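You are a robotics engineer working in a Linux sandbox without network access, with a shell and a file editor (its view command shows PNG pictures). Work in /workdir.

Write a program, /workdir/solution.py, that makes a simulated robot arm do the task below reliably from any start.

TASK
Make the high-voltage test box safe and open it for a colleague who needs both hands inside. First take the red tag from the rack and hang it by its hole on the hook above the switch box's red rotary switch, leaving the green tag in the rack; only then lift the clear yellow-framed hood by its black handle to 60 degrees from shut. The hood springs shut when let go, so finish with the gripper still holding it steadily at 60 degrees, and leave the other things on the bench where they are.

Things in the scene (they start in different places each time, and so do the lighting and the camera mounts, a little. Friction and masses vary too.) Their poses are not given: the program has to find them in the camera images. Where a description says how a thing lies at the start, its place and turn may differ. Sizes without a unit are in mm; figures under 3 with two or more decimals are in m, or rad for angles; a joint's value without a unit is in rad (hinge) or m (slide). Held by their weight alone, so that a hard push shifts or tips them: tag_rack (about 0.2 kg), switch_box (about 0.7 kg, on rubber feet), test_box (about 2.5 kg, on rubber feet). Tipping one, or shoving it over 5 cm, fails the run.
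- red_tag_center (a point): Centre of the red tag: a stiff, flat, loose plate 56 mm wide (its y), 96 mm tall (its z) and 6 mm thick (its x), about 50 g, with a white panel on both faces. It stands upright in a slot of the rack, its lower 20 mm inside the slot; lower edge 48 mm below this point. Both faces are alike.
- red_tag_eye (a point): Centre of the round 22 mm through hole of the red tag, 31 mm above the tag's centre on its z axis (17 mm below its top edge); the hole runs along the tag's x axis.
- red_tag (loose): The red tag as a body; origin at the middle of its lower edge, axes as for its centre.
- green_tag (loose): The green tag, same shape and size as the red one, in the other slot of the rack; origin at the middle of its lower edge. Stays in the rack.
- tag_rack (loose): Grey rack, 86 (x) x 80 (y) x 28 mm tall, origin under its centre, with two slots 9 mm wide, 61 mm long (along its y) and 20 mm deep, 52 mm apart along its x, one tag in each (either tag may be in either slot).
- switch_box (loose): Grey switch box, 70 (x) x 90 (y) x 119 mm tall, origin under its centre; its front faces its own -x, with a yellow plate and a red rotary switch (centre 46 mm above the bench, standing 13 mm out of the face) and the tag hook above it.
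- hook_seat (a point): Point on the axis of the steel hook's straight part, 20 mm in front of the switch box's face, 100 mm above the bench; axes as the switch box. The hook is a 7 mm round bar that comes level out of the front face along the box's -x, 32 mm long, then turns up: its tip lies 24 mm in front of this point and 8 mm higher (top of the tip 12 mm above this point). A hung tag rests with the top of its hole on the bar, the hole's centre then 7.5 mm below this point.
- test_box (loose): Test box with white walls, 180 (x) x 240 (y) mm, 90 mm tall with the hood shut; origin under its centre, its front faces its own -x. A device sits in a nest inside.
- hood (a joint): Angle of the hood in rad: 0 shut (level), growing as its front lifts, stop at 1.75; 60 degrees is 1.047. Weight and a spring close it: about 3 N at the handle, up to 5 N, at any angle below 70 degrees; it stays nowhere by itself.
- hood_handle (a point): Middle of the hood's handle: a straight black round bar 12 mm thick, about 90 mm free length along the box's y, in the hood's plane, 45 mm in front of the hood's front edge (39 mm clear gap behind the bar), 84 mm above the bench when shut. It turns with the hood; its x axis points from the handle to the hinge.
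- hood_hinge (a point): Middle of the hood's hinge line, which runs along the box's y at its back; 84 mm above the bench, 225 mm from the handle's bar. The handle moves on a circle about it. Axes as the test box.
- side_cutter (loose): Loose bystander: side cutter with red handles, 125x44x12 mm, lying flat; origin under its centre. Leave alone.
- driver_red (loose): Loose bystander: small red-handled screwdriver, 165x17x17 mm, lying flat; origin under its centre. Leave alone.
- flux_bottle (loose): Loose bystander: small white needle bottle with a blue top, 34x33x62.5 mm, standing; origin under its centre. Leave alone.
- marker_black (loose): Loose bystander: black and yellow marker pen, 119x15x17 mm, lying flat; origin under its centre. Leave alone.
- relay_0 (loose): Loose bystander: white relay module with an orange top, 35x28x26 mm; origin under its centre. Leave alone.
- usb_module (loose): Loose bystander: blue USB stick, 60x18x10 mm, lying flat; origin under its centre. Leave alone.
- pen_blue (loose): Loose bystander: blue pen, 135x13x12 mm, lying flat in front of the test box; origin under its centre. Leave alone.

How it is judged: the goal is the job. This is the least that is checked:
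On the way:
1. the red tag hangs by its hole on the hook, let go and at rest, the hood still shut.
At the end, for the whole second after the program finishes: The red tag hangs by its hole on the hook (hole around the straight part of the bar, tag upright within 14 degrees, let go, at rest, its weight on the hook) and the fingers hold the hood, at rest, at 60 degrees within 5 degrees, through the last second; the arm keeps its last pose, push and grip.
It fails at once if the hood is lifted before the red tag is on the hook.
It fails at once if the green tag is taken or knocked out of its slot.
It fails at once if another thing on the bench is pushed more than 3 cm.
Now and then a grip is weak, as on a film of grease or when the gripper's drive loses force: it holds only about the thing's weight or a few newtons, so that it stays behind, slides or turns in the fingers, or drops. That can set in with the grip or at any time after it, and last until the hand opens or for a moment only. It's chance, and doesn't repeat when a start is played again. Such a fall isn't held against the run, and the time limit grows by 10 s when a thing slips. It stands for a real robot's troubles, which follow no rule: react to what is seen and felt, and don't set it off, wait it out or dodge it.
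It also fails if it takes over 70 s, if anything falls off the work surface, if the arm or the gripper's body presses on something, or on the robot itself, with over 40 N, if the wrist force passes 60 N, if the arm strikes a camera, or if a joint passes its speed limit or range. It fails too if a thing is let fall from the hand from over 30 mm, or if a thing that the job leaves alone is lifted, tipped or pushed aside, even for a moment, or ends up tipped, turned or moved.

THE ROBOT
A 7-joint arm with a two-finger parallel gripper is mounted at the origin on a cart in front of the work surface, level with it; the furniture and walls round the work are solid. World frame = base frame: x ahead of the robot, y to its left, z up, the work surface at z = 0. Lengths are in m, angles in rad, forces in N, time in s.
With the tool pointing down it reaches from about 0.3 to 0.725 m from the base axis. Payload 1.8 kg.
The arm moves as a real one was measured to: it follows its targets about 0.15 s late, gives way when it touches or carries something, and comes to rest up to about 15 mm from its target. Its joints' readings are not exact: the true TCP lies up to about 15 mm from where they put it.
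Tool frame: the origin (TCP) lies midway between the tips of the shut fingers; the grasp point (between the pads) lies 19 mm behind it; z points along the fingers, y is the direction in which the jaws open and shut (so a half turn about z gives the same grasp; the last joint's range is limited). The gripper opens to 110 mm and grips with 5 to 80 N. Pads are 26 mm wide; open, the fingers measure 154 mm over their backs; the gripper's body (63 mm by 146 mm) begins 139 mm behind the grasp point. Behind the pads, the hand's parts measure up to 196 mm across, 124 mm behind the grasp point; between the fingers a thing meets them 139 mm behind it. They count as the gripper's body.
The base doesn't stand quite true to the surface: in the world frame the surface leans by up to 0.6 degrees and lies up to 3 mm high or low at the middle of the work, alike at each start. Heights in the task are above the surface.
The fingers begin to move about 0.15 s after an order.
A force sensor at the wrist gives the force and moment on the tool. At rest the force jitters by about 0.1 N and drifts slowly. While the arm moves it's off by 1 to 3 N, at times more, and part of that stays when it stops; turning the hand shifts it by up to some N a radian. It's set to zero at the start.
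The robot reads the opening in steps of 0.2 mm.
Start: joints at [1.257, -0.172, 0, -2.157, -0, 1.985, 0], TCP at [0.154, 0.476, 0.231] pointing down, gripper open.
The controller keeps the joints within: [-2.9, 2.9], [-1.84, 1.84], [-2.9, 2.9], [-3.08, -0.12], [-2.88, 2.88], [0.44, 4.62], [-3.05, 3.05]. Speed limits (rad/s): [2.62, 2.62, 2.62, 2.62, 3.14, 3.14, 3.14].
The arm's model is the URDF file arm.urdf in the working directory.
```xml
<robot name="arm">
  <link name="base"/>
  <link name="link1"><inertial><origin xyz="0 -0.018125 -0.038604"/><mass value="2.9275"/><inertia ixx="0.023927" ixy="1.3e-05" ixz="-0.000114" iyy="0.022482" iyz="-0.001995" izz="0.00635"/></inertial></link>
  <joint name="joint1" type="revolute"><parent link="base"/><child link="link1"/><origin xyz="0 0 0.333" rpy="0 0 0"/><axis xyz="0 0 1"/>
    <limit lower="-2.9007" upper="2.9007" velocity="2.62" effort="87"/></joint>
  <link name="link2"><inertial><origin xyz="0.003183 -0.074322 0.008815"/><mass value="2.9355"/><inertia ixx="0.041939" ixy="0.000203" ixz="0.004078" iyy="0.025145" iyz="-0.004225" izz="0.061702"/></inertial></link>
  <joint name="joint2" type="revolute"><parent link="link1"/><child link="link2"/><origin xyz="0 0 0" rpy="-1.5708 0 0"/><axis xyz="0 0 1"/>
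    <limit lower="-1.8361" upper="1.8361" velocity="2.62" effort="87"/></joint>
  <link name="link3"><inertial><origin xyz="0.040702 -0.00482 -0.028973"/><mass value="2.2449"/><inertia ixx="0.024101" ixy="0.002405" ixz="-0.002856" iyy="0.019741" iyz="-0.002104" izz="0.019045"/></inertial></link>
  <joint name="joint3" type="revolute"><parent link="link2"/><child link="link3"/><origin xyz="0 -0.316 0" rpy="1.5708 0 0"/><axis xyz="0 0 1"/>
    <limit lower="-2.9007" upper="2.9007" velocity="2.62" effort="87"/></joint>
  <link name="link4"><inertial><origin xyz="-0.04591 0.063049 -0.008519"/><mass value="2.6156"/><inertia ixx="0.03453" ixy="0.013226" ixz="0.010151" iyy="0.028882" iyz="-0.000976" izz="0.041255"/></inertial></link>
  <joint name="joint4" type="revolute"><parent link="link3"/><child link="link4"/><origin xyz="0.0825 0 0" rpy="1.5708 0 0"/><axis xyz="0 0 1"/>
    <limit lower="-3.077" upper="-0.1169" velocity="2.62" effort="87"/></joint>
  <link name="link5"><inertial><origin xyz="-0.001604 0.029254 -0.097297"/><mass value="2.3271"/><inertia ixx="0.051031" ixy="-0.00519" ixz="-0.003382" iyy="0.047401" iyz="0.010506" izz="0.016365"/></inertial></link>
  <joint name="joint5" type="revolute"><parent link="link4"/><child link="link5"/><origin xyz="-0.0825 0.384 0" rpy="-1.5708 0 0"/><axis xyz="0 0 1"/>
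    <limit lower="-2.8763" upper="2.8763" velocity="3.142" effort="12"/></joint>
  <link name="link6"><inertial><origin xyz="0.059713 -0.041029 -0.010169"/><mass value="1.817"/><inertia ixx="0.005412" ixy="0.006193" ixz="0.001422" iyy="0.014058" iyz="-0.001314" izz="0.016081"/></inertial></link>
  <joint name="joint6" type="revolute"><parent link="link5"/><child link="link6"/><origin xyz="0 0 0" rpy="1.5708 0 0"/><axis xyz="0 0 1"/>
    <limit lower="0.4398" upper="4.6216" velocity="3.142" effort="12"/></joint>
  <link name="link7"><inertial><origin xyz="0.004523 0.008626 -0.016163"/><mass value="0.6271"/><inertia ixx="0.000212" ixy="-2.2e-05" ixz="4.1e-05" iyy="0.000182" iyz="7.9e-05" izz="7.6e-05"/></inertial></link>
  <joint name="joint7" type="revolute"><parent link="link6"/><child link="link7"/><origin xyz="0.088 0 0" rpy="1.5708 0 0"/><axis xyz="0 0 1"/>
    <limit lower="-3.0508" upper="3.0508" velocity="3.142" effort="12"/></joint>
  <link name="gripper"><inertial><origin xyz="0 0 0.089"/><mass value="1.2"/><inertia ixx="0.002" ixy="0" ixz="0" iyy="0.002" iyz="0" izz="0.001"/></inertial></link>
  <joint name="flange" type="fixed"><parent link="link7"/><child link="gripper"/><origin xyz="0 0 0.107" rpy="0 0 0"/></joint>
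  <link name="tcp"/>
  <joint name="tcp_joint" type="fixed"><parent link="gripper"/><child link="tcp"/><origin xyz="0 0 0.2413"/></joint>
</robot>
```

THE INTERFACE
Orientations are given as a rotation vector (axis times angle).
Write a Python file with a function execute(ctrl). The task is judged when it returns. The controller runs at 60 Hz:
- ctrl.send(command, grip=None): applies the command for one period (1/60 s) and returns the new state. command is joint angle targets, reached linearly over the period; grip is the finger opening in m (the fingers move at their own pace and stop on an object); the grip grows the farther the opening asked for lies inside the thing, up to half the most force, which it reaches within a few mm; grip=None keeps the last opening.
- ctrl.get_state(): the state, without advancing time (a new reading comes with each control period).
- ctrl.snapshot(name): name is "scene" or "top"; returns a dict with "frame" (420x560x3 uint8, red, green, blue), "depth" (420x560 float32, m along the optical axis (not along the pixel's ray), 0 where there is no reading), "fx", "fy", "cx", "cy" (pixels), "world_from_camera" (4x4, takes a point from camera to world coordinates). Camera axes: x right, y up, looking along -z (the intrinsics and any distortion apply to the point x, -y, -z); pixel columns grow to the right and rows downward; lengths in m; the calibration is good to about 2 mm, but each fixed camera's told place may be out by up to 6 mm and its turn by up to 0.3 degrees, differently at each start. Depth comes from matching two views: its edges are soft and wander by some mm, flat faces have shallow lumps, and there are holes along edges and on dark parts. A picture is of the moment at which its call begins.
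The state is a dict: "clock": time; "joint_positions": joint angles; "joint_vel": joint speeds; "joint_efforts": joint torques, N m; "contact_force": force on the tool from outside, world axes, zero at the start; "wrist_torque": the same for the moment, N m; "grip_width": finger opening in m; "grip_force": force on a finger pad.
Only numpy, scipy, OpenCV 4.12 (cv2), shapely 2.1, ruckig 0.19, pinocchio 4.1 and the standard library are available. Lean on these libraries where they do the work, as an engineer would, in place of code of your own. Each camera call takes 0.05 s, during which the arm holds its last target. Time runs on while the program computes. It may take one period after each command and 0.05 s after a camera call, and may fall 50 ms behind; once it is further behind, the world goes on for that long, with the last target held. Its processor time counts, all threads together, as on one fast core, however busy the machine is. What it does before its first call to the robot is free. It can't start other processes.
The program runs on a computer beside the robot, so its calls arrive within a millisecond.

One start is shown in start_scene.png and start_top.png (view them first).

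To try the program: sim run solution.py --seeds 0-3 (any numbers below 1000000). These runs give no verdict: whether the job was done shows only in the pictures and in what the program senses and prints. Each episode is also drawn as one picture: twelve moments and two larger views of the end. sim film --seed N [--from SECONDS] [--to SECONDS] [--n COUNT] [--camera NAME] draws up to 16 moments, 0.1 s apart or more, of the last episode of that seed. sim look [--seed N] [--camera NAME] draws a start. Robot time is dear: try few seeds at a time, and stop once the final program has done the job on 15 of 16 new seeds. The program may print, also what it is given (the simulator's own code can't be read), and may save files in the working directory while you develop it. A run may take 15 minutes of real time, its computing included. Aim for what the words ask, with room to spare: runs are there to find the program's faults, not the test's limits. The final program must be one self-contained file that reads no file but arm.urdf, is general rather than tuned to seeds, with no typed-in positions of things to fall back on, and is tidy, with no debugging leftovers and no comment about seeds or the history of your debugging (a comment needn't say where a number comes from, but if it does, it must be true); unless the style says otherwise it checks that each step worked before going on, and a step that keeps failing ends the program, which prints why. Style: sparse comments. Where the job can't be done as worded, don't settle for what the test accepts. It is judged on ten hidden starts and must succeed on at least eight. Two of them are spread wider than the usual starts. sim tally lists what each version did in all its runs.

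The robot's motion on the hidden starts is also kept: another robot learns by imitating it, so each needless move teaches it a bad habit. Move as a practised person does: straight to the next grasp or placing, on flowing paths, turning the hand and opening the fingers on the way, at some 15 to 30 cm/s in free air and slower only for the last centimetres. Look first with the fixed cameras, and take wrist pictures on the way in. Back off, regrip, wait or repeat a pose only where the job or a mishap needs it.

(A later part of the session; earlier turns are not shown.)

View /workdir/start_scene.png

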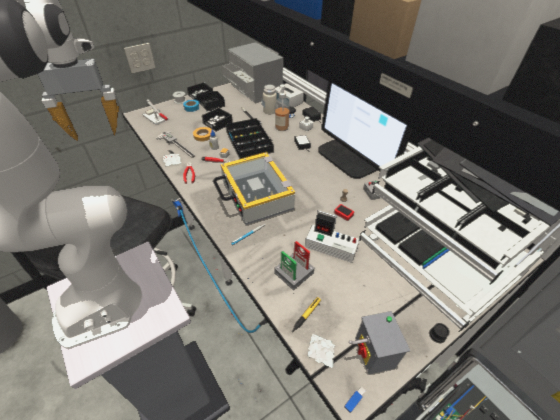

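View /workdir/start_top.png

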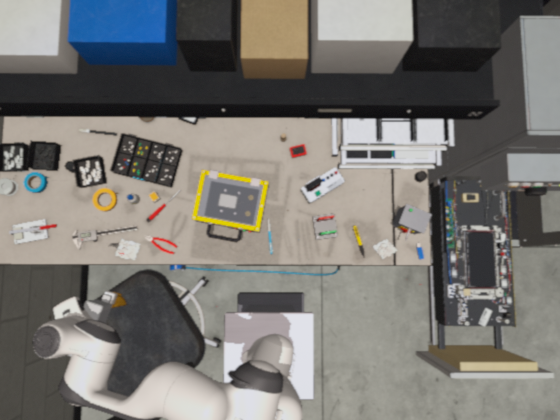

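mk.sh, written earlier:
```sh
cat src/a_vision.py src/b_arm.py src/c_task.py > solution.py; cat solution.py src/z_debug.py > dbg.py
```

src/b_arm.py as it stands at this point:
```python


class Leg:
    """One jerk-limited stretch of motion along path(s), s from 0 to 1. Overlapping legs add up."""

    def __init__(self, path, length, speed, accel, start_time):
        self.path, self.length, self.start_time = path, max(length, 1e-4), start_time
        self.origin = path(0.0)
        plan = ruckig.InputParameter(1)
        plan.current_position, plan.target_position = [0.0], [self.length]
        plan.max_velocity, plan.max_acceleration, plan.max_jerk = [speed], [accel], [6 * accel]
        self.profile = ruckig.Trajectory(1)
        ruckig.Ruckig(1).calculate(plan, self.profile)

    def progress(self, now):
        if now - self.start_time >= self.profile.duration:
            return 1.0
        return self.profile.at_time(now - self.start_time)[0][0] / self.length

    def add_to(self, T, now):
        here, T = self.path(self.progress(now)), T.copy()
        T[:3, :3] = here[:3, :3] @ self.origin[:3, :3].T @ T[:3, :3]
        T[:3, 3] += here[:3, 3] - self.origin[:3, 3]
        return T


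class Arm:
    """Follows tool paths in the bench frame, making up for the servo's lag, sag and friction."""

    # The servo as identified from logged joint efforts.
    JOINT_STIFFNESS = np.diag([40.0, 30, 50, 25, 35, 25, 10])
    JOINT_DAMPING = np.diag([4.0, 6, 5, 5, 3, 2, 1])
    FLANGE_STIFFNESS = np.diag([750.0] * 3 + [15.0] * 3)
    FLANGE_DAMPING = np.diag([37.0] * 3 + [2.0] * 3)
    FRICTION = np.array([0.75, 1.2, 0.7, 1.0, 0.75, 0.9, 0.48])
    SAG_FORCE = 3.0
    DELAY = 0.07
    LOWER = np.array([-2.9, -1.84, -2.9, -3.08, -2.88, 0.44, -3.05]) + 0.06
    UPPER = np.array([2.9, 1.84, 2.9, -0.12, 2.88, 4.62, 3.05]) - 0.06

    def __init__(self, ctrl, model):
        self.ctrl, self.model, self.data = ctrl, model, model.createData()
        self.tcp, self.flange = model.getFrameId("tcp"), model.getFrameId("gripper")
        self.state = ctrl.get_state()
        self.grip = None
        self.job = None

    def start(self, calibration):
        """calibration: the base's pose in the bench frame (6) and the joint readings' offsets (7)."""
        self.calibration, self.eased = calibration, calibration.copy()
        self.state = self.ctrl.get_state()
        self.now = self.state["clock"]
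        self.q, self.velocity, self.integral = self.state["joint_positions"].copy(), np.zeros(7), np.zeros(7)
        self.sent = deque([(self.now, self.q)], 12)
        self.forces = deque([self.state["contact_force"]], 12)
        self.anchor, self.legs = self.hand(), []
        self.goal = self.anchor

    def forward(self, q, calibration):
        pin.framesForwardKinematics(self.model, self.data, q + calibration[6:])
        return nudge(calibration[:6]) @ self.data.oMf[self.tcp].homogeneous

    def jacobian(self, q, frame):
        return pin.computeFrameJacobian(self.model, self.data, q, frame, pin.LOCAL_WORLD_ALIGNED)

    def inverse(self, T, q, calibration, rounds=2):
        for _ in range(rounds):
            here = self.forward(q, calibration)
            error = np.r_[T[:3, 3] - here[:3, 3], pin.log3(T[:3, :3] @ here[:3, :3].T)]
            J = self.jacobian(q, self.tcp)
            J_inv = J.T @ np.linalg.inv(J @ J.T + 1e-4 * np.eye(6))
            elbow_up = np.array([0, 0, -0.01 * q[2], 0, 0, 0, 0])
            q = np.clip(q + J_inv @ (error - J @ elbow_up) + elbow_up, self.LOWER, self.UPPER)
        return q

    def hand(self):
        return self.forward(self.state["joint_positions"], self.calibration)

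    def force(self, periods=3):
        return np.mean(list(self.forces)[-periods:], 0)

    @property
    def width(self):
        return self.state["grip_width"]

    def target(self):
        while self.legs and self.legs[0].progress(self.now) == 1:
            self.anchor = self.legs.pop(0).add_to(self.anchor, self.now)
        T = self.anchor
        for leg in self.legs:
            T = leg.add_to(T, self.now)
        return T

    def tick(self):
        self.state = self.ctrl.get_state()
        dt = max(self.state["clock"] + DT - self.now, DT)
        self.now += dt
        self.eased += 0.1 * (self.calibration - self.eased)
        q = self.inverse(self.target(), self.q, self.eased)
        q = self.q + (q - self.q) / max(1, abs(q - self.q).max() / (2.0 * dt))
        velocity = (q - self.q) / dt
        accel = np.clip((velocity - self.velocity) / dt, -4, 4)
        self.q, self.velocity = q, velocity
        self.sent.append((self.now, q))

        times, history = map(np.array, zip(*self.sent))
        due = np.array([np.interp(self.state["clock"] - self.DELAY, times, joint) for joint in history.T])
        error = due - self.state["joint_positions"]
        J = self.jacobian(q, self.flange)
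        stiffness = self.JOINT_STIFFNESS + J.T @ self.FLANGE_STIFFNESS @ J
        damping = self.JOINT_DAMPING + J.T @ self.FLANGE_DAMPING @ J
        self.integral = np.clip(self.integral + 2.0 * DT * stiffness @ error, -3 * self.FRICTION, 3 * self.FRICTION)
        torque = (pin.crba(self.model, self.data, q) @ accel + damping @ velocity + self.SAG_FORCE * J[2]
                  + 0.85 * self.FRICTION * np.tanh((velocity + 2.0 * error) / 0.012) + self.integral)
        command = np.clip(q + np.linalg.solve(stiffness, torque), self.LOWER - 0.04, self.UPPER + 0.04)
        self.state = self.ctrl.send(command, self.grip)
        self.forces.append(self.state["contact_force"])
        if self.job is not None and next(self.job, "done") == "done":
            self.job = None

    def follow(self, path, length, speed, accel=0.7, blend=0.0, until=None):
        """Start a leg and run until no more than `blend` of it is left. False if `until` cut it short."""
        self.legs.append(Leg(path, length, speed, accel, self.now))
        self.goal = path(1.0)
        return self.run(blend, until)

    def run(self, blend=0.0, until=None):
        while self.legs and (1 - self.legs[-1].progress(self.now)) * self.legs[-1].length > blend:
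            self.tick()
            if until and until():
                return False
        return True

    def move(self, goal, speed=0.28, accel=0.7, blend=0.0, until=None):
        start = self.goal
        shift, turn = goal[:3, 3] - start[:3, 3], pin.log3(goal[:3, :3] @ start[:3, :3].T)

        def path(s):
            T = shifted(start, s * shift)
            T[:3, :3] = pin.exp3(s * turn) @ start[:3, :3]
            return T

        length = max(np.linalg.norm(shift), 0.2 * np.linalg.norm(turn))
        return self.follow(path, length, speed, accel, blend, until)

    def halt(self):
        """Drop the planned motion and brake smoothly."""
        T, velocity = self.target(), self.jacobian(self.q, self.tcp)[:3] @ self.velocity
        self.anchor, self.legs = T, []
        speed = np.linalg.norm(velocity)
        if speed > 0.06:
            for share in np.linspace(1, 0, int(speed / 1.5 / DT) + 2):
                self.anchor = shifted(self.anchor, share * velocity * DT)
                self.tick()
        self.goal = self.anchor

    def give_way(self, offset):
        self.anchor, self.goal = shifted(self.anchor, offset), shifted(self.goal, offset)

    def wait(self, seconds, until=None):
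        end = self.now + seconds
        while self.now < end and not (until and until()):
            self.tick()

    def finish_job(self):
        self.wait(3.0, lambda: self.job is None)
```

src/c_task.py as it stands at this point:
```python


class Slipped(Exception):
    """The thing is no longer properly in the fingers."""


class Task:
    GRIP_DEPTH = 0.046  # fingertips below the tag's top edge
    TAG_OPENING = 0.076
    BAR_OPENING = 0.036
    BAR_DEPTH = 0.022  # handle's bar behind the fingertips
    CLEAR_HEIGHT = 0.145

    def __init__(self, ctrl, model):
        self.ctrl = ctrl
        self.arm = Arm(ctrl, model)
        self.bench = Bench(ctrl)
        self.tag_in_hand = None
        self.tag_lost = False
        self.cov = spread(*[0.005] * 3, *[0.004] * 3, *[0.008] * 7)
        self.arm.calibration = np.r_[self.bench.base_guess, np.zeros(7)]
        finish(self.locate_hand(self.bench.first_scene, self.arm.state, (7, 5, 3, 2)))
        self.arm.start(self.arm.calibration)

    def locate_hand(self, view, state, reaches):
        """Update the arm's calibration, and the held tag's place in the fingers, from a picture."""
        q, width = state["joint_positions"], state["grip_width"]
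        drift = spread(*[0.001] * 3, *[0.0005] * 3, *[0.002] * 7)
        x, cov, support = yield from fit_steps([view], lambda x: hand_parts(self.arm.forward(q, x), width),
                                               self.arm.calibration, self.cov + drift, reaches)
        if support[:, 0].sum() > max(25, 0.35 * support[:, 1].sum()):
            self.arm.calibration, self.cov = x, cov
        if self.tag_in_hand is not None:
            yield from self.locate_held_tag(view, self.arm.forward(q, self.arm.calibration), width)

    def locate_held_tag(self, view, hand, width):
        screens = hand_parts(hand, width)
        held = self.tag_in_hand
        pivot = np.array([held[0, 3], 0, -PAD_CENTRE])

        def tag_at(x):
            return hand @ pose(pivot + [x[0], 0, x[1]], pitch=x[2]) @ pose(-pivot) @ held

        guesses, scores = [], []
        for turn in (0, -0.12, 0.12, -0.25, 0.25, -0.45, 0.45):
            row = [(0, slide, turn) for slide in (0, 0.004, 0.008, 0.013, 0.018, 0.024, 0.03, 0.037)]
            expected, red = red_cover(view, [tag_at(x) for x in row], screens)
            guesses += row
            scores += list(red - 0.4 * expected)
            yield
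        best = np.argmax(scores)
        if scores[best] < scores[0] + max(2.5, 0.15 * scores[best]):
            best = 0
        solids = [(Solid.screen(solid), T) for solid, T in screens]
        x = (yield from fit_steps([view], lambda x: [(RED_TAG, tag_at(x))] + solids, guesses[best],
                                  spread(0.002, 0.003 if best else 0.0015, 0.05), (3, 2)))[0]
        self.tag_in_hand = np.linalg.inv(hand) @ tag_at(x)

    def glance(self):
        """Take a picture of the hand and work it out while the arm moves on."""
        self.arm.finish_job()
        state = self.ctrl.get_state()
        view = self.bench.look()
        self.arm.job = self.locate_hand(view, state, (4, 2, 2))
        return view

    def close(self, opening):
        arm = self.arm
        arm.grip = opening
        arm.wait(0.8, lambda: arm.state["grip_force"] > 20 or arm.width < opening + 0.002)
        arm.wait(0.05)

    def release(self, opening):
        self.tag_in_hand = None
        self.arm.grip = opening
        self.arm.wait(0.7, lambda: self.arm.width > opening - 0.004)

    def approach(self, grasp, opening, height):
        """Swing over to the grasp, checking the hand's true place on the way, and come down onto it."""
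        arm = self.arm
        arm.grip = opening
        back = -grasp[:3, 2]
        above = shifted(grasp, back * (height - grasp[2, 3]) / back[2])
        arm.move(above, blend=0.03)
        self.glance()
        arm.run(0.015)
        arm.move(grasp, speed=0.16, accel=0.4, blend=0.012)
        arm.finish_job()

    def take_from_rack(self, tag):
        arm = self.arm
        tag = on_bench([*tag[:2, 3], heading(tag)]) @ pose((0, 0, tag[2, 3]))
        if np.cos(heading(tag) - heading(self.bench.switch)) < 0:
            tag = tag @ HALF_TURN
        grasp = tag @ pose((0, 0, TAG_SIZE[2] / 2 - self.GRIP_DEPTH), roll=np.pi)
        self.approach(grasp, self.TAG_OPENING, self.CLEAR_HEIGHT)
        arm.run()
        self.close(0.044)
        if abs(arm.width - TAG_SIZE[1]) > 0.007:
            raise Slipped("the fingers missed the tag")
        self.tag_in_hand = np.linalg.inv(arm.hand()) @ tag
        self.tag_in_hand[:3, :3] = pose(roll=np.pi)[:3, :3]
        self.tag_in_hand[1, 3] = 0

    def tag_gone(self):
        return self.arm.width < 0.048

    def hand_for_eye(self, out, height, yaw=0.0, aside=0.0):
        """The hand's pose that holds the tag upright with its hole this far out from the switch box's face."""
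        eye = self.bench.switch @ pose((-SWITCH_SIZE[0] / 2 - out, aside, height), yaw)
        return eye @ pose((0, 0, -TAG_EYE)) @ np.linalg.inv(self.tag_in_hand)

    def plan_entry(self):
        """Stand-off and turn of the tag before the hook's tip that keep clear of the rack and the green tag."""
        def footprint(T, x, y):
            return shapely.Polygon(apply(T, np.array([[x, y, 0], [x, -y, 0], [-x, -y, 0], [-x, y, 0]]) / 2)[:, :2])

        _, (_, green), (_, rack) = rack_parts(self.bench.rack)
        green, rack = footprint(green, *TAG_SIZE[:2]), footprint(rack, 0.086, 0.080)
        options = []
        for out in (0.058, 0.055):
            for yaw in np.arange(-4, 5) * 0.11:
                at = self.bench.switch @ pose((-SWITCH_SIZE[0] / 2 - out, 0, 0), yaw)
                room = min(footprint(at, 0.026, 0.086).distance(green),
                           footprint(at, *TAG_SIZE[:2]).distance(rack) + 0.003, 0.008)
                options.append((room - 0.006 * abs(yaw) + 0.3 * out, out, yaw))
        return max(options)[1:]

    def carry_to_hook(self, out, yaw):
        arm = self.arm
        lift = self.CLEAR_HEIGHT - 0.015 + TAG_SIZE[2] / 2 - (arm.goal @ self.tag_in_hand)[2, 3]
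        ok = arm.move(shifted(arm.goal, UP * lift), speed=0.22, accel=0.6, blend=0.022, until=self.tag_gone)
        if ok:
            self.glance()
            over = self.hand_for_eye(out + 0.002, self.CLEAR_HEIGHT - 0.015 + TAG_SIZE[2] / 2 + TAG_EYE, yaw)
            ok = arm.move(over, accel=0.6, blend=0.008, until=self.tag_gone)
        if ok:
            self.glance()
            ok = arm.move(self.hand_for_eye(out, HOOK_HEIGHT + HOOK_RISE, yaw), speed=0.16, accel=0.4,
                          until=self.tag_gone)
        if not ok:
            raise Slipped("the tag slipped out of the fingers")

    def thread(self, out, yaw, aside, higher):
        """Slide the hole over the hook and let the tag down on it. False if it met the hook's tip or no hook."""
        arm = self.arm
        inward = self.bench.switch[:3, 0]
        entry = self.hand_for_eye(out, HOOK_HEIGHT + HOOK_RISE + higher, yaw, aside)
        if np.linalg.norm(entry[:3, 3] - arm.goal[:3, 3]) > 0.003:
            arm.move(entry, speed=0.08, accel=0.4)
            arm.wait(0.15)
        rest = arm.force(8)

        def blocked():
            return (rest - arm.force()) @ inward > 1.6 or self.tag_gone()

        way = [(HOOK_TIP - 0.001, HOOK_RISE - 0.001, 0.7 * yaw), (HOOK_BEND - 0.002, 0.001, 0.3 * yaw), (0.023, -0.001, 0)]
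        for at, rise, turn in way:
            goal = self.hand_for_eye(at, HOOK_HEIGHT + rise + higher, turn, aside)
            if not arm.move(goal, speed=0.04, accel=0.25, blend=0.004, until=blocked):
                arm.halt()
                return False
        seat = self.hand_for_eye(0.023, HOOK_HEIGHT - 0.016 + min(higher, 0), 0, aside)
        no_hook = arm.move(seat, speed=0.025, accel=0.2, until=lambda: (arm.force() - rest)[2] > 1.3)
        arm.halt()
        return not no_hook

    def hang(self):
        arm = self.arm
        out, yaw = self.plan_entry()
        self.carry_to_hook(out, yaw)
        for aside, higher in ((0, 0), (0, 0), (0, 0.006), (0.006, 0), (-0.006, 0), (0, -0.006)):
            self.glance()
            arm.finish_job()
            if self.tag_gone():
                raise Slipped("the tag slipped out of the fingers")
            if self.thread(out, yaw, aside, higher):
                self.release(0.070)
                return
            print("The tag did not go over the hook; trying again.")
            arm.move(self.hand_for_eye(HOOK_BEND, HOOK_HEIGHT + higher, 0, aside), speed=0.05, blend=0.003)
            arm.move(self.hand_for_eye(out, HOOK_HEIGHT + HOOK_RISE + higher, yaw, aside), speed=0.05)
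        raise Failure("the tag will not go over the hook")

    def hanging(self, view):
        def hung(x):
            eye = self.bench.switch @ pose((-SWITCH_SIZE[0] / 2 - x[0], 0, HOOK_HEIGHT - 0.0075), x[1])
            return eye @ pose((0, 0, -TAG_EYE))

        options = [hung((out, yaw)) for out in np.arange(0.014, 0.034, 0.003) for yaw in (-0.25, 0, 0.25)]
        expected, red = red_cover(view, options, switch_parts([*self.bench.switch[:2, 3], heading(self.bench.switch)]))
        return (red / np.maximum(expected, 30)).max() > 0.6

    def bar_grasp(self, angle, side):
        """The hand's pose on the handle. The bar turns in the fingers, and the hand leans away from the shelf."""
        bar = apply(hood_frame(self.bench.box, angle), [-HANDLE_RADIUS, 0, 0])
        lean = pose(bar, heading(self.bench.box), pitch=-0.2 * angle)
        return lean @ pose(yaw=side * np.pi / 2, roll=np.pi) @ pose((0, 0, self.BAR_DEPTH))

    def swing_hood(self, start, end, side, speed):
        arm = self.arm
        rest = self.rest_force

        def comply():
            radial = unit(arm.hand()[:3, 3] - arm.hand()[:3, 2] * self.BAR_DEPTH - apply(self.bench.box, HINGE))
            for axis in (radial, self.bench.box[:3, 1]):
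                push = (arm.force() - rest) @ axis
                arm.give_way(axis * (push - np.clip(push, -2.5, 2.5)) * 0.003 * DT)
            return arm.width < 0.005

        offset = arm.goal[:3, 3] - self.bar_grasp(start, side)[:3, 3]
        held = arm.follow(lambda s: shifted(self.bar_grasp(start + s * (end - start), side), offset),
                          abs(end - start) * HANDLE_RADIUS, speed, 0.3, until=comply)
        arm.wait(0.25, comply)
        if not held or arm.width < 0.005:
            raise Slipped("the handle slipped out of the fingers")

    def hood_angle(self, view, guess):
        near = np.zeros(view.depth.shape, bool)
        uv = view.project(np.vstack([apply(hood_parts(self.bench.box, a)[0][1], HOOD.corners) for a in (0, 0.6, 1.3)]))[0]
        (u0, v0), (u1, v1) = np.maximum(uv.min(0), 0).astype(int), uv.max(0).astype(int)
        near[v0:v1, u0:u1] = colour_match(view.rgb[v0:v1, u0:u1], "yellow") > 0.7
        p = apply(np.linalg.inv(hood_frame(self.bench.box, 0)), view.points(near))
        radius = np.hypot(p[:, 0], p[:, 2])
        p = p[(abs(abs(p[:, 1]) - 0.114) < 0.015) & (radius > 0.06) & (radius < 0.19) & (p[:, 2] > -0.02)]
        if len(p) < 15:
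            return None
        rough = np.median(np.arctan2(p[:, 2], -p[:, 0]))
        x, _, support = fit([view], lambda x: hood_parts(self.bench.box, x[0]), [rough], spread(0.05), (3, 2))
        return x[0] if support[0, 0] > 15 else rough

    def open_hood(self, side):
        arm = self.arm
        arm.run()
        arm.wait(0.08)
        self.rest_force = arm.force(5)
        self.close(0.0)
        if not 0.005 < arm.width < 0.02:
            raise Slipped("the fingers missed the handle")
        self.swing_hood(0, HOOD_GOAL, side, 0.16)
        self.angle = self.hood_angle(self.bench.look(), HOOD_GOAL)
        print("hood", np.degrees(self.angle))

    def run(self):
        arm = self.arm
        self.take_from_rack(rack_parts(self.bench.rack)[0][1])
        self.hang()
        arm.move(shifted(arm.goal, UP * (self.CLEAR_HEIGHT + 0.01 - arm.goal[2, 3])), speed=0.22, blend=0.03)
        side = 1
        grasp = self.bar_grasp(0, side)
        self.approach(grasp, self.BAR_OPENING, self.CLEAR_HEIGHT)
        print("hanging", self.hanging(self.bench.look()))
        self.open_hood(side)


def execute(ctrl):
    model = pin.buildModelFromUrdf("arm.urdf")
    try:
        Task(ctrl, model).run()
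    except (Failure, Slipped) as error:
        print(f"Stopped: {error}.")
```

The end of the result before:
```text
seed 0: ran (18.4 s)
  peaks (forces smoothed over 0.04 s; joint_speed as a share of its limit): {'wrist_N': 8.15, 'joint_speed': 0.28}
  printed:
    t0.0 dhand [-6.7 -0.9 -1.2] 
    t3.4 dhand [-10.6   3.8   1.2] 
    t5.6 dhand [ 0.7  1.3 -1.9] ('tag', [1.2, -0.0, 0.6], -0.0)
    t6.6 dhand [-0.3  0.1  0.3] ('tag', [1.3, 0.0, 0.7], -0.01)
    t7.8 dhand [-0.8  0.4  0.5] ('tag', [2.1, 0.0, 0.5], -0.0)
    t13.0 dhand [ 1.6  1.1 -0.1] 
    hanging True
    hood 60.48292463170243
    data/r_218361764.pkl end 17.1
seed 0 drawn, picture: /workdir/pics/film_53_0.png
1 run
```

```bash
cd /workdir; python an.py 1764
```

View /workdir/a.png

View /workdir/b.png

View /workdir/pics/film_53_0.png

```text
gaps [(3.35, 0.07), (5.58, 0.07), (6.6, 0.07), (7.8, 0.07), (13.02, 0.07), (13.88, 0.07)]
```

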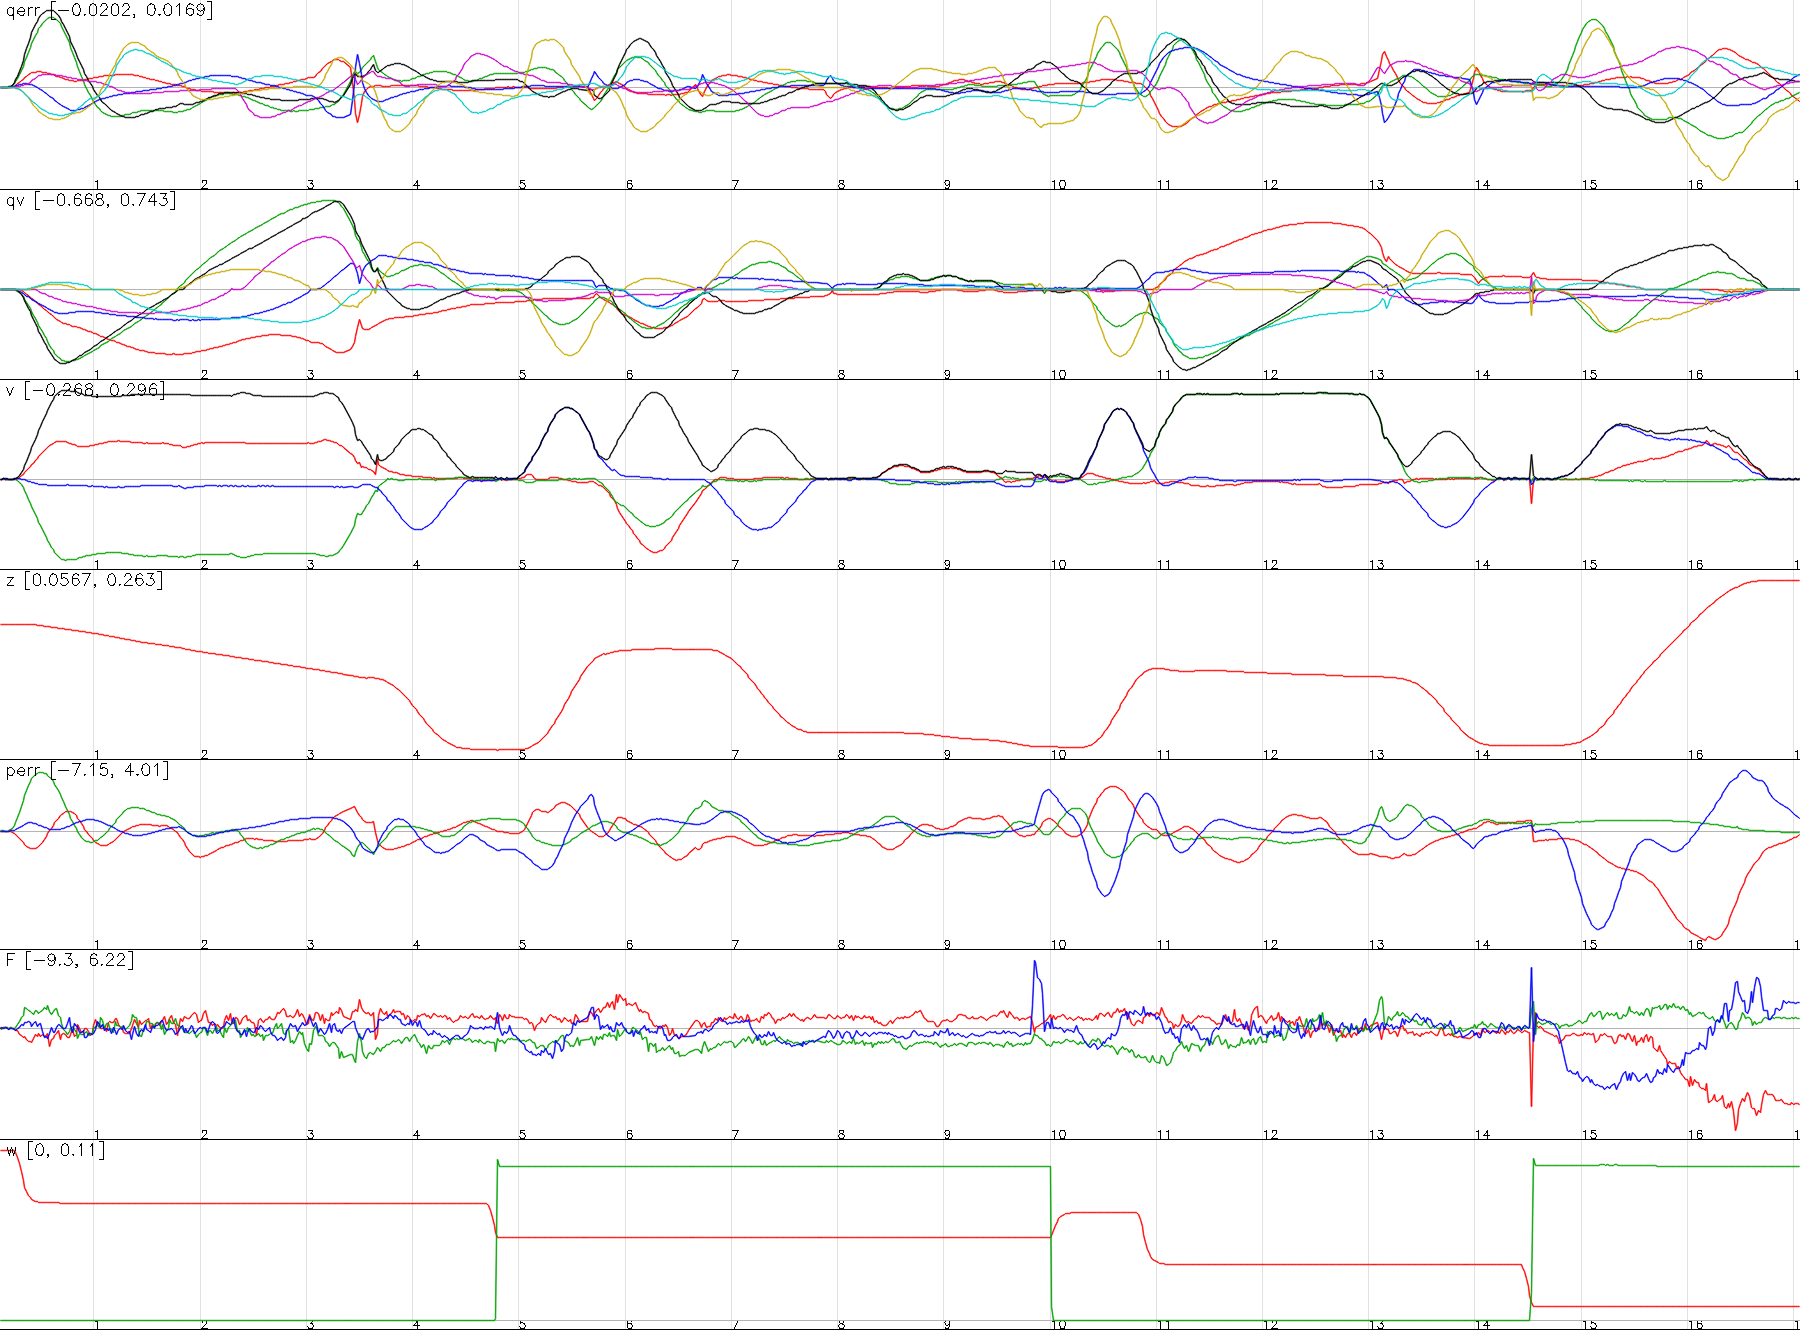

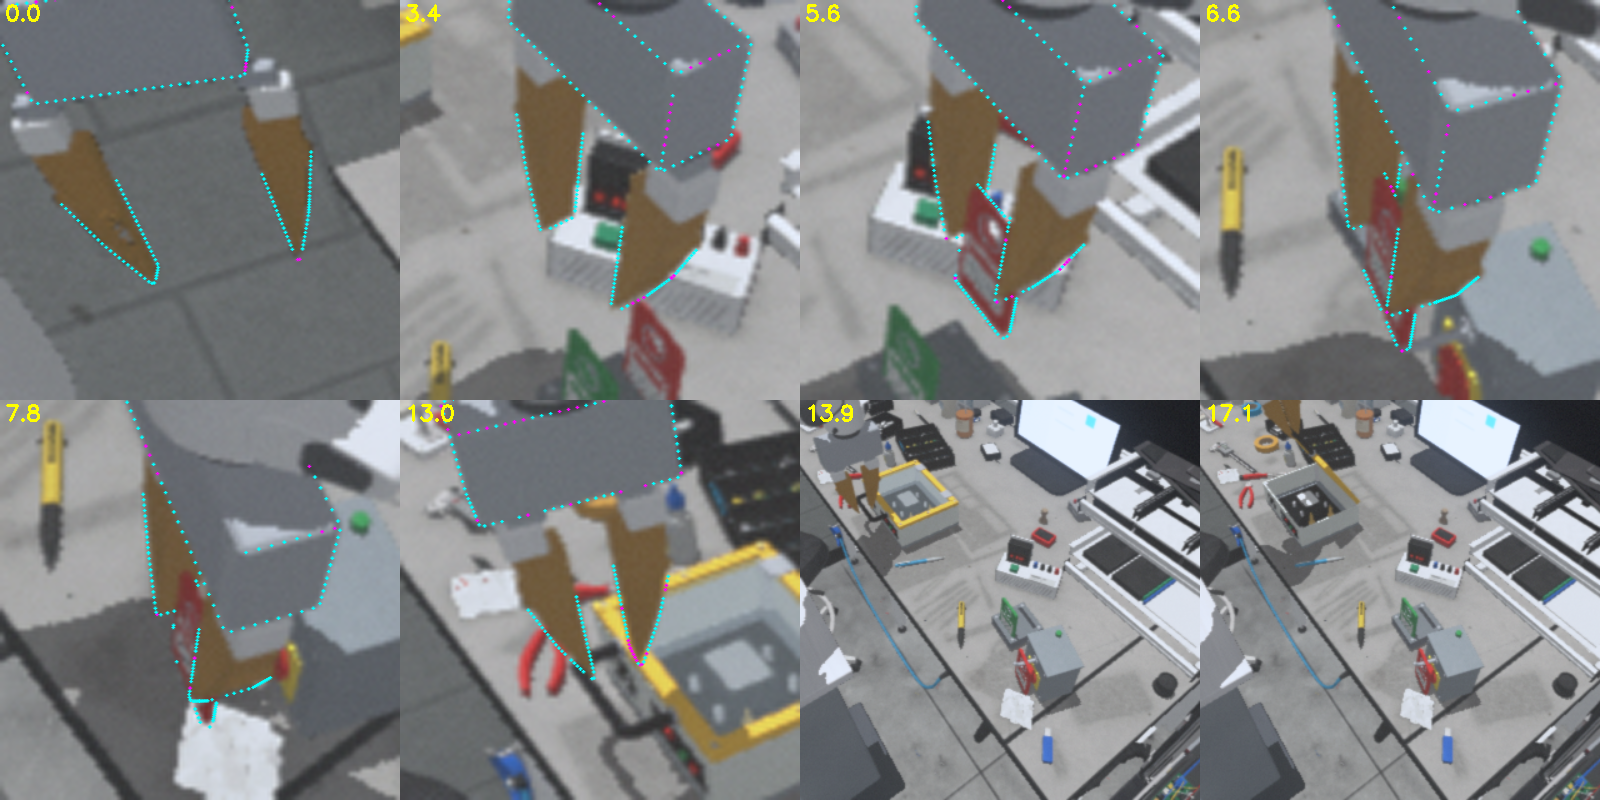

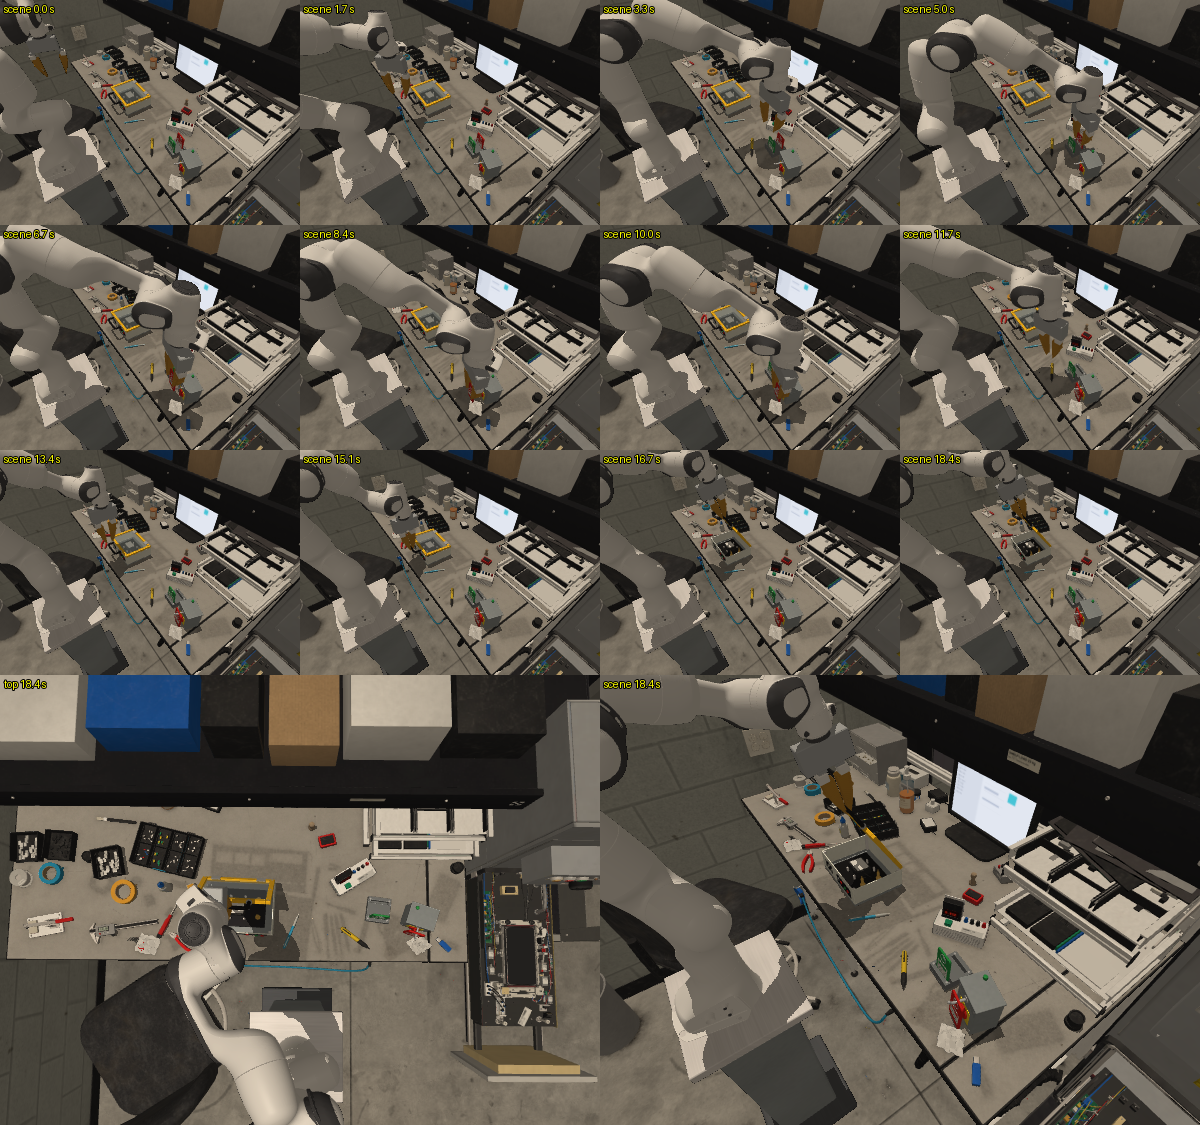

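```bash
cd /workdir; python - <<'E'
s=open('src/b_arm.py').read()
s=s.replace('''            J_inv = J.T @ np.linalg.inv(J @ J.T + 1e-4 * np.eye(6))
            elbow_up = np.array([0, 0, -0.01 * q[2], 0, 0, 0, 0])
''','''            J_inv = self.MOBILITY @ J.T @ np.linalg.inv(J @ self.MOBILITY @ J.T + 1e-5 * np.eye(6))
            elbow_up = np.array([0, 0, -0.005 * q[2], 0, 0, 0, 0])
''').replace("    LOWER =","    MOBILITY = np.diag([1, 1, 0.02, 1, 1, 1, 1])  # the elbow swings out only when it has to\n    LOWER =")
s=s.replace("        self.job = None\n\n    def start","        self.load = np.zeros(3)\n        self.job = None\n\n    def start")
s=s.replace("self.SAG_FORCE * J[2]\n","(self.SAG_FORCE * UP - self.load) @ J[:3]\n")
open('src/b_arm.py','w').write(s)

s=open('src/c_task.py').read()
s=s.replace("BAR_DEPTH = 0.022  # handle's bar behind the fingertips","BAR_DEPTH = 0.026  # handle's bar behind the fingertips\n    BAR_RADIUS = 0.006\n    HOOD_FORCE = 4.0")
a=s.index("    def approach");b=s.index("    def take_from_rack")
s=s[:a]+'''    def swing_over(self, grasp, opening):
        """Head for the point above a grasp, checking the hand's true place on the way. Returns the picture."""
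        arm = self.arm
        arm.grip = opening
        back = -grasp[:3, 2]
        arm.move(shifted(grasp, back * (self.CLEAR_HEIGHT - grasp[2, 3]) / back[2]), blend=0.2)
        return self.glance()

    def come_down(self, grasp):
        arm = self.arm
        arm.run(0.025)
        arm.finish_job()
        arm.move(grasp, speed=0.16, accel=0.45, blend=0.06)
        self.glance()
        rest = arm.force(12)
        if not arm.run(until=lambda: (arm.force() - rest)[2] > 6):
            arm.halt()
            raise Slipped("the fingers came down on something")
        arm.finish_job()

'''+s[b:]
s=s.replace('''        self.approach(grasp, self.TAG_OPENING, self.CLEAR_HEIGHT)
        arm.run()
''','''        self.swing_over(grasp, self.TAG_OPENING)
        self.come_down(grasp)
''')
s=s.replace("(0.023, -0.001, 0)]","(0.023, -0.002, 0)]").replace("speed=0.025, accel=0.2, until","speed=0.016, accel=0.2, until")
s=s.replace('''        arm.halt()
        return not no_hook''','''        arm.halt()
        arm.give_way(UP * 0.0015)
        return not no_hook''')
a=s.index("    def bar_grasp");b=s.index("    def hood_angle")
s=s[:a]+'''    def bar_grasp(self, angle, side):
        """The hand's pose on the handle. It leans away from the shelf as the hood rises; the bar rolls on the pad."""
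        lean = 0.2 * angle
        bar = apply(hood_frame(self.bench.box, angle), [-HANDLE_RADIUS, 0, 0])
        depth = self.BAR_DEPTH - self.BAR_RADIUS * (angle + lean)
        return pose(bar, heading(self.bench.box), -lean) @ pose(yaw=side * np.pi / 2, roll=np.pi) @ pose((0, 0, depth))

    def swing_hood(self, start, end, side, rest):
        """Carry the handle round the hinge, yielding along the radius and the bar so the box is not dragged."""
        arm = self.arm

        def comply():
            x, y, z = apply(np.linalg.inv(hood_frame(self.bench.box, 0)), apply(arm.hand(), [0, 0, -PAD_CENTRE]))
            radial, along, lifting = hood_frame(self.bench.box, np.arctan2(z, -x))[:3, :3].T
            arm.load += 0.15 * (-self.HOOD_FORCE * lifting - arm.load)
            for axis in (radial, along):
                push = (arm.force() - rest) @ axis
                arm.give_way(axis * (push - np.clip(push, -2, 2)) * 0.003 * DT)
            return not self.bar_held()

        offset = arm.goal[:3, 3] - self.bar_grasp(start, side)[:3, 3]
        if arm.follow(lambda s: shifted(self.bar_grasp(start + s * (end - start), side), offset),
                      abs(end - start) * HANDLE_RADIUS, 0.17, 0.35, until=comply):
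            arm.wait(0.35, comply)
        if not self.bar_held():
            raise Slipped("the handle slipped out of the fingers")

    def bar_held(self):
        return 0.004 < self.arm.width < 0.03

'''+s[b:]
a=s.index("    def open_hood");b=s.index("def execute")
s=s[:a]+'''    def open_hood(self, side):
        arm = self.arm
        rest = arm.force(4)
        self.close(0.0)
        if not self.bar_held():
            raise Slipped("the fingers missed the handle")
        self.swing_hood(0, HOOD_GOAL, side, rest)
        self.angle = self.hood_angle(self.bench.look(), HOOD_GOAL)
        print("hood", np.degrees(self.angle))

    def run(self):
        arm = self.arm
        self.take_from_rack(rack_parts(self.bench.rack)[0][1])
        self.hang()
        arm.move(shifted(arm.goal, UP * (self.CLEAR_HEIGHT + 0.01 - arm.goal[2, 3])), speed=0.22, blend=0.03)
        side = 1
        grasp = self.bar_grasp(0, side)
        view = self.swing_over(grasp, self.BAR_OPENING)
        print("hanging", self.hanging(view))
        self.come_down(grasp)
        self.open_hood(side)


'''+s[b:]
open('src/c_task.py','w').write(s)
E
sh mk.sh; sim run dbg.py --seeds 1-8
```

```text
seed 1: ran (17.15 s, 0.05 s of it while the program computed)
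  peaks (forces smoothed over 0.04 s; joint_speed as a share of its limit): {'wrist_N': 6.12, 'joint_speed': 0.31}
  printed:
    t0.0 dhand [-4.5  0.4 -9.3] 
    t2.0 dhand [-3.8  2.  -1.6] 
    t3.0 dhand [ 0.1  2.1 -0.4] 
    t4.7 dhand [ 0.1 -0.1  0.4] ('tag', [-0.4, -0.0, 0.9], 0.0)
    t6.2 dhand [-0.3  0.9  1. ] ('tag', [1.5, -0.0, 1.1], -0.01)
    t7.4 dhand [-0.4 -0.1  0.6] ('tag', [1.9, -0.0, 1.1], -0.01)
    hanging True
    t11.4 dhand [ 1.  -0.  -0.9] 
    t12.4 dhand [ 0.6  1.  -1.6] 
    hood 59.628443761529006
    data/r_218595021.pkl end 15.8
seed 2: ran (17.73 s)
  peaks (forces smoothed over 0.04 s; joint_speed as a share of its limit): {'wrist_N': 5.34, 'joint_speed': 0.3}
  printed:
    t0.0 dhand [-9.5  2.5 -5.2] 
    t2.4 dhand [-9.7  4.6 -1.3] 
    t3.5 dhand [0.7 1.5 0. ] 
    t5.2 dhand [-0.2 -0.3 -0.3] ('tag', [-0.2, 0.0, 0.9], -0.0)
    t6.5 dhand [-0.5  0.7  1.5] ('tag', [0.4, 0.0, 0.8], 0.0)
    t7.7 dhand [-0.3 -0.   0.8] ('tag', [0.2, 0.0, 0.7], 0.01)
    hanging True
    t11.9 dhand [ 1.  -0.3 -1.8] 
    t13.0 dhand [-0.6  0.4 -0.2] 
    hood 60.26320729245475
    data/r_218619392.pkl end 16.4
seed 3: ran (17.12 s)
  peaks (forces smoothed over 0.04 s; joint_speed as a share of its limit): {'wrist_N': 6.46, 'joint_speed': 0.3}
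  printed:
    t0.0 dhand [-6.7 -2.6 -7.2] 
    t2.3 dhand [-3.5  1.9 -2.4] 
    t3.4 dhand [0.8 1.1 0.7] 
    t5.0 dhand [ 0.2 -0.1 -0.2] ('tag', [0.2, 0.0, 1.2], -0.01)
    t6.1 dhand [-0.1  0.6  1.3] ('tag', [1.1, 0.0, 0.9], -0.02)
    t7.3 dhand [-0.  -0.4  0.6] ('tag', [0.9, -0.0, 0.7], -0.01)
    hanging True
    t11.3 dhand [ 0.  -0.3 -1.4] 
    t12.4 dhand [ 0.   0.1 -2. ] 
    hood 58.77043844565762
    data/r_218592925.pkl end 15.8
seed 4: ran (17.82 s)
  peaks (forces smoothed over 0.04 s; joint_speed as a share of its limit): {'wrist_N': 5.64, 'joint_speed': 0.31}
  printed:
    t0.0 dhand [-12.6  -1.5 -11.1] 
    t2.4 dhand [-6.4  0.4 -1.8] 
    t3.5 dhand [0.  0.3 0.6] 
    t5.2 dhand [0.4 0.  0.3] ('tag', [-0.3, -0.0, 0.9], 0.0)
    t6.4 dhand [-0.7 -0.5  0.9] ('tag', [-0.0, -0.0, 0.8], 0.01)
    t7.6 dhand [0.  0.2 0. ] ('tag', [-0.4, -0.0, 0.8], 0.01)
    hanging True
    t12.0 dhand [-0.   0.4 -1.8] 
    t13.1 dhand [ 0.1  1.5 -1.1] 
    hood 59.284938324114485
    data/r_218602888.pkl end 16.5
seed 5: ran (18.75 s)
  peaks (forces smoothed over 0.04 s; joint_speed as a share of its limit): {'wrist_N': 5.65, 'joint_speed': 0.34}
  printed:
    t0.0 dhand [-6.4 -0.2 -9.9] 
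    t2.9 dhand [-3.5  5.7  1. ] 
    t4.0 dhand [0.1 0.2 0.5] 
    t5.7 dhand [ 0.3  0.  -0.1] ('tag', [0.4, -0.0, 1.5], -0.0)
    t6.9 dhand [-0.3 -0.2  1.9] ('tag', [0.3, 0.0, 1.4], 0.0)
    t8.1 dhand [-0.5  0.6  0. ] ('tag', [0.4, 0.0, 1.3], 0.0)
    hanging True
    t12.9 dhand [ 0.5 -0.1 -1.8] 
    t14.0 dhand [-0.6  0.3 -1. ] 
    hood 59.00744916033402
    data/r_218706996.pkl end 17.4
seed 6: ran (18.42 s)
  peaks (forces smoothed over 0.04 s; joint_speed as a share of its limit): {'wrist_N': 4.85, 'joint_speed': 0.41}
  printed:
    t0.0 dhand [-6.3  6.2 -6.3] 
    t2.3 dhand [-5.6 -0.5  1.1] 
    t3.4 dhand [1.2 2.3 0.6] 
    t5.0 dhand [0.7 0.6 0.1] ('tag', [-0.7, 0.0, 0.7], 0.01)
    t6.1 dhand [0.1 0.3 0.4] ('tag', [-0.1, -0.0, 0.7], 0.0)
    t7.3 dhand [ 0.1 -0.2 -0.1] ('tag', [0.3, -0.0, 0.9], -0.01)
    hanging True
    t12.6 dhand [ 0.6  0.3 -1.2] 
    t13.7 dhand [ 0.3  0.6 -0.8] 
    hood 61.10469472320671
    data/r_218703455.pkl end 17.1
seed 7: ran (17.37 s)
  peaks (forces smoothed over 0.04 s; joint_speed as a share of its limit): {'wrist_N': 5.66, 'joint_speed': 0.37}
  printed:
    t0.0 dhand [ -8.2  -1.7 -10.6] 
    t2.4 dhand [-5.9  4.4 -0.8] 
    t3.5 dhand [-0.3  1.3  0.9] 
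    t5.2 dhand [ 0.5  0.8 -0.4] ('tag', [-0.1, 0.0, 0.7], 0.01)
    t6.1 dhand [ 0.1  0.6 -0.4] ('tag', [0.6, 0.0, 0.6], 0.01)
    t7.3 dhand [-0.3  0.1 -0.5] ('tag', [0.8, 0.0, 0.4], 0.0)
    hanging True
    t11.6 dhand [ 1.  -0.6 -0.2] 
    t12.7 dhand [ 0.2 -0.  -1.2] 
    AttributeError: 'NoneType' object has no attribute 'degrees'
    
    The above exception was the direct cause of the following exception:
    
    Traceback (most recent call last):
      File "/workdir/dbg.py", line 967, in execute
        try: _execute(Wrap())
             ~~~~~~~~^^^^^^^^
      File "/workdir/dbg.py", line 940, in execute
        Task(ctrl, model).run()
        ~~~~~~~~~~~~~~~~~~~~~^^
      File "/workdir/dbg.py", line 934, in run
        self.open_hood(side)
        ~~~~~~~~~~~~~~^^^^^^
      File "/workdir/dbg.py", line 922, in open_hood
        print("hood", np.degrees(self.angle))
                      ~~~~~~~~~~^^^^^^^^^^^^
    TypeError: loop of ufunc does not support argument 0 of type NoneType which has no callable degrees method
    
    data/r_218723970.pkl end 16.1
seed 8: ran (17.32 s)
  peaks (forces smoothed over 0.04 s; joint_speed as a share of its limit): {'wrist_N': 5.53, 'joint_speed': 0.34}
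  printed:
    t0.0 dhand [-0.5  1.8 -8.3] 
    t2.4 dhand [-2.2  2.3 -0.1] 
    t3.4 dhand [1.6 0.6 1.3] 
    t5.1 dhand [-0.4 -0.1 -0.3] ('tag', [-0.3, 0.0, 0.6], 0.01)
    t6.0 dhand [0.4 0.6 0.2] ('tag', [-0.1, -0.0, 0.3], -0.01)
    t7.2 dhand [-0.3 -0.  -0.3] ('tag', [-0.0, -0.0, 0.2], -0.02)
    hanging True
    t11.5 dhand [ 1.1  0.9 -2.4] 
    t12.6 dhand [0.9 0.  1. ] 
    hood 60.39836692535002
    data/r_218771203.pkl end 16.0
seed 1 drawn, picture: /workdir/pics/film_61_1.png
seed 2 drawn, picture: /workdir/pics/film_61_2.png
seed 3 drawn, picture: /workdir/pics/film_61_3.png
seed 4 drawn, picture: /workdir/pics/film_61_4.png
seed 5 drawn, picture: /workdir/pics/film_61_5.png
seed 6 drawn, picture: /workdir/pics/film_61_6.png
seed 7 drawn, picture: /workdir/pics/film_61_7.png
seed 8 drawn, picture: /workdir/pics/film_61_8.png
8 run
```

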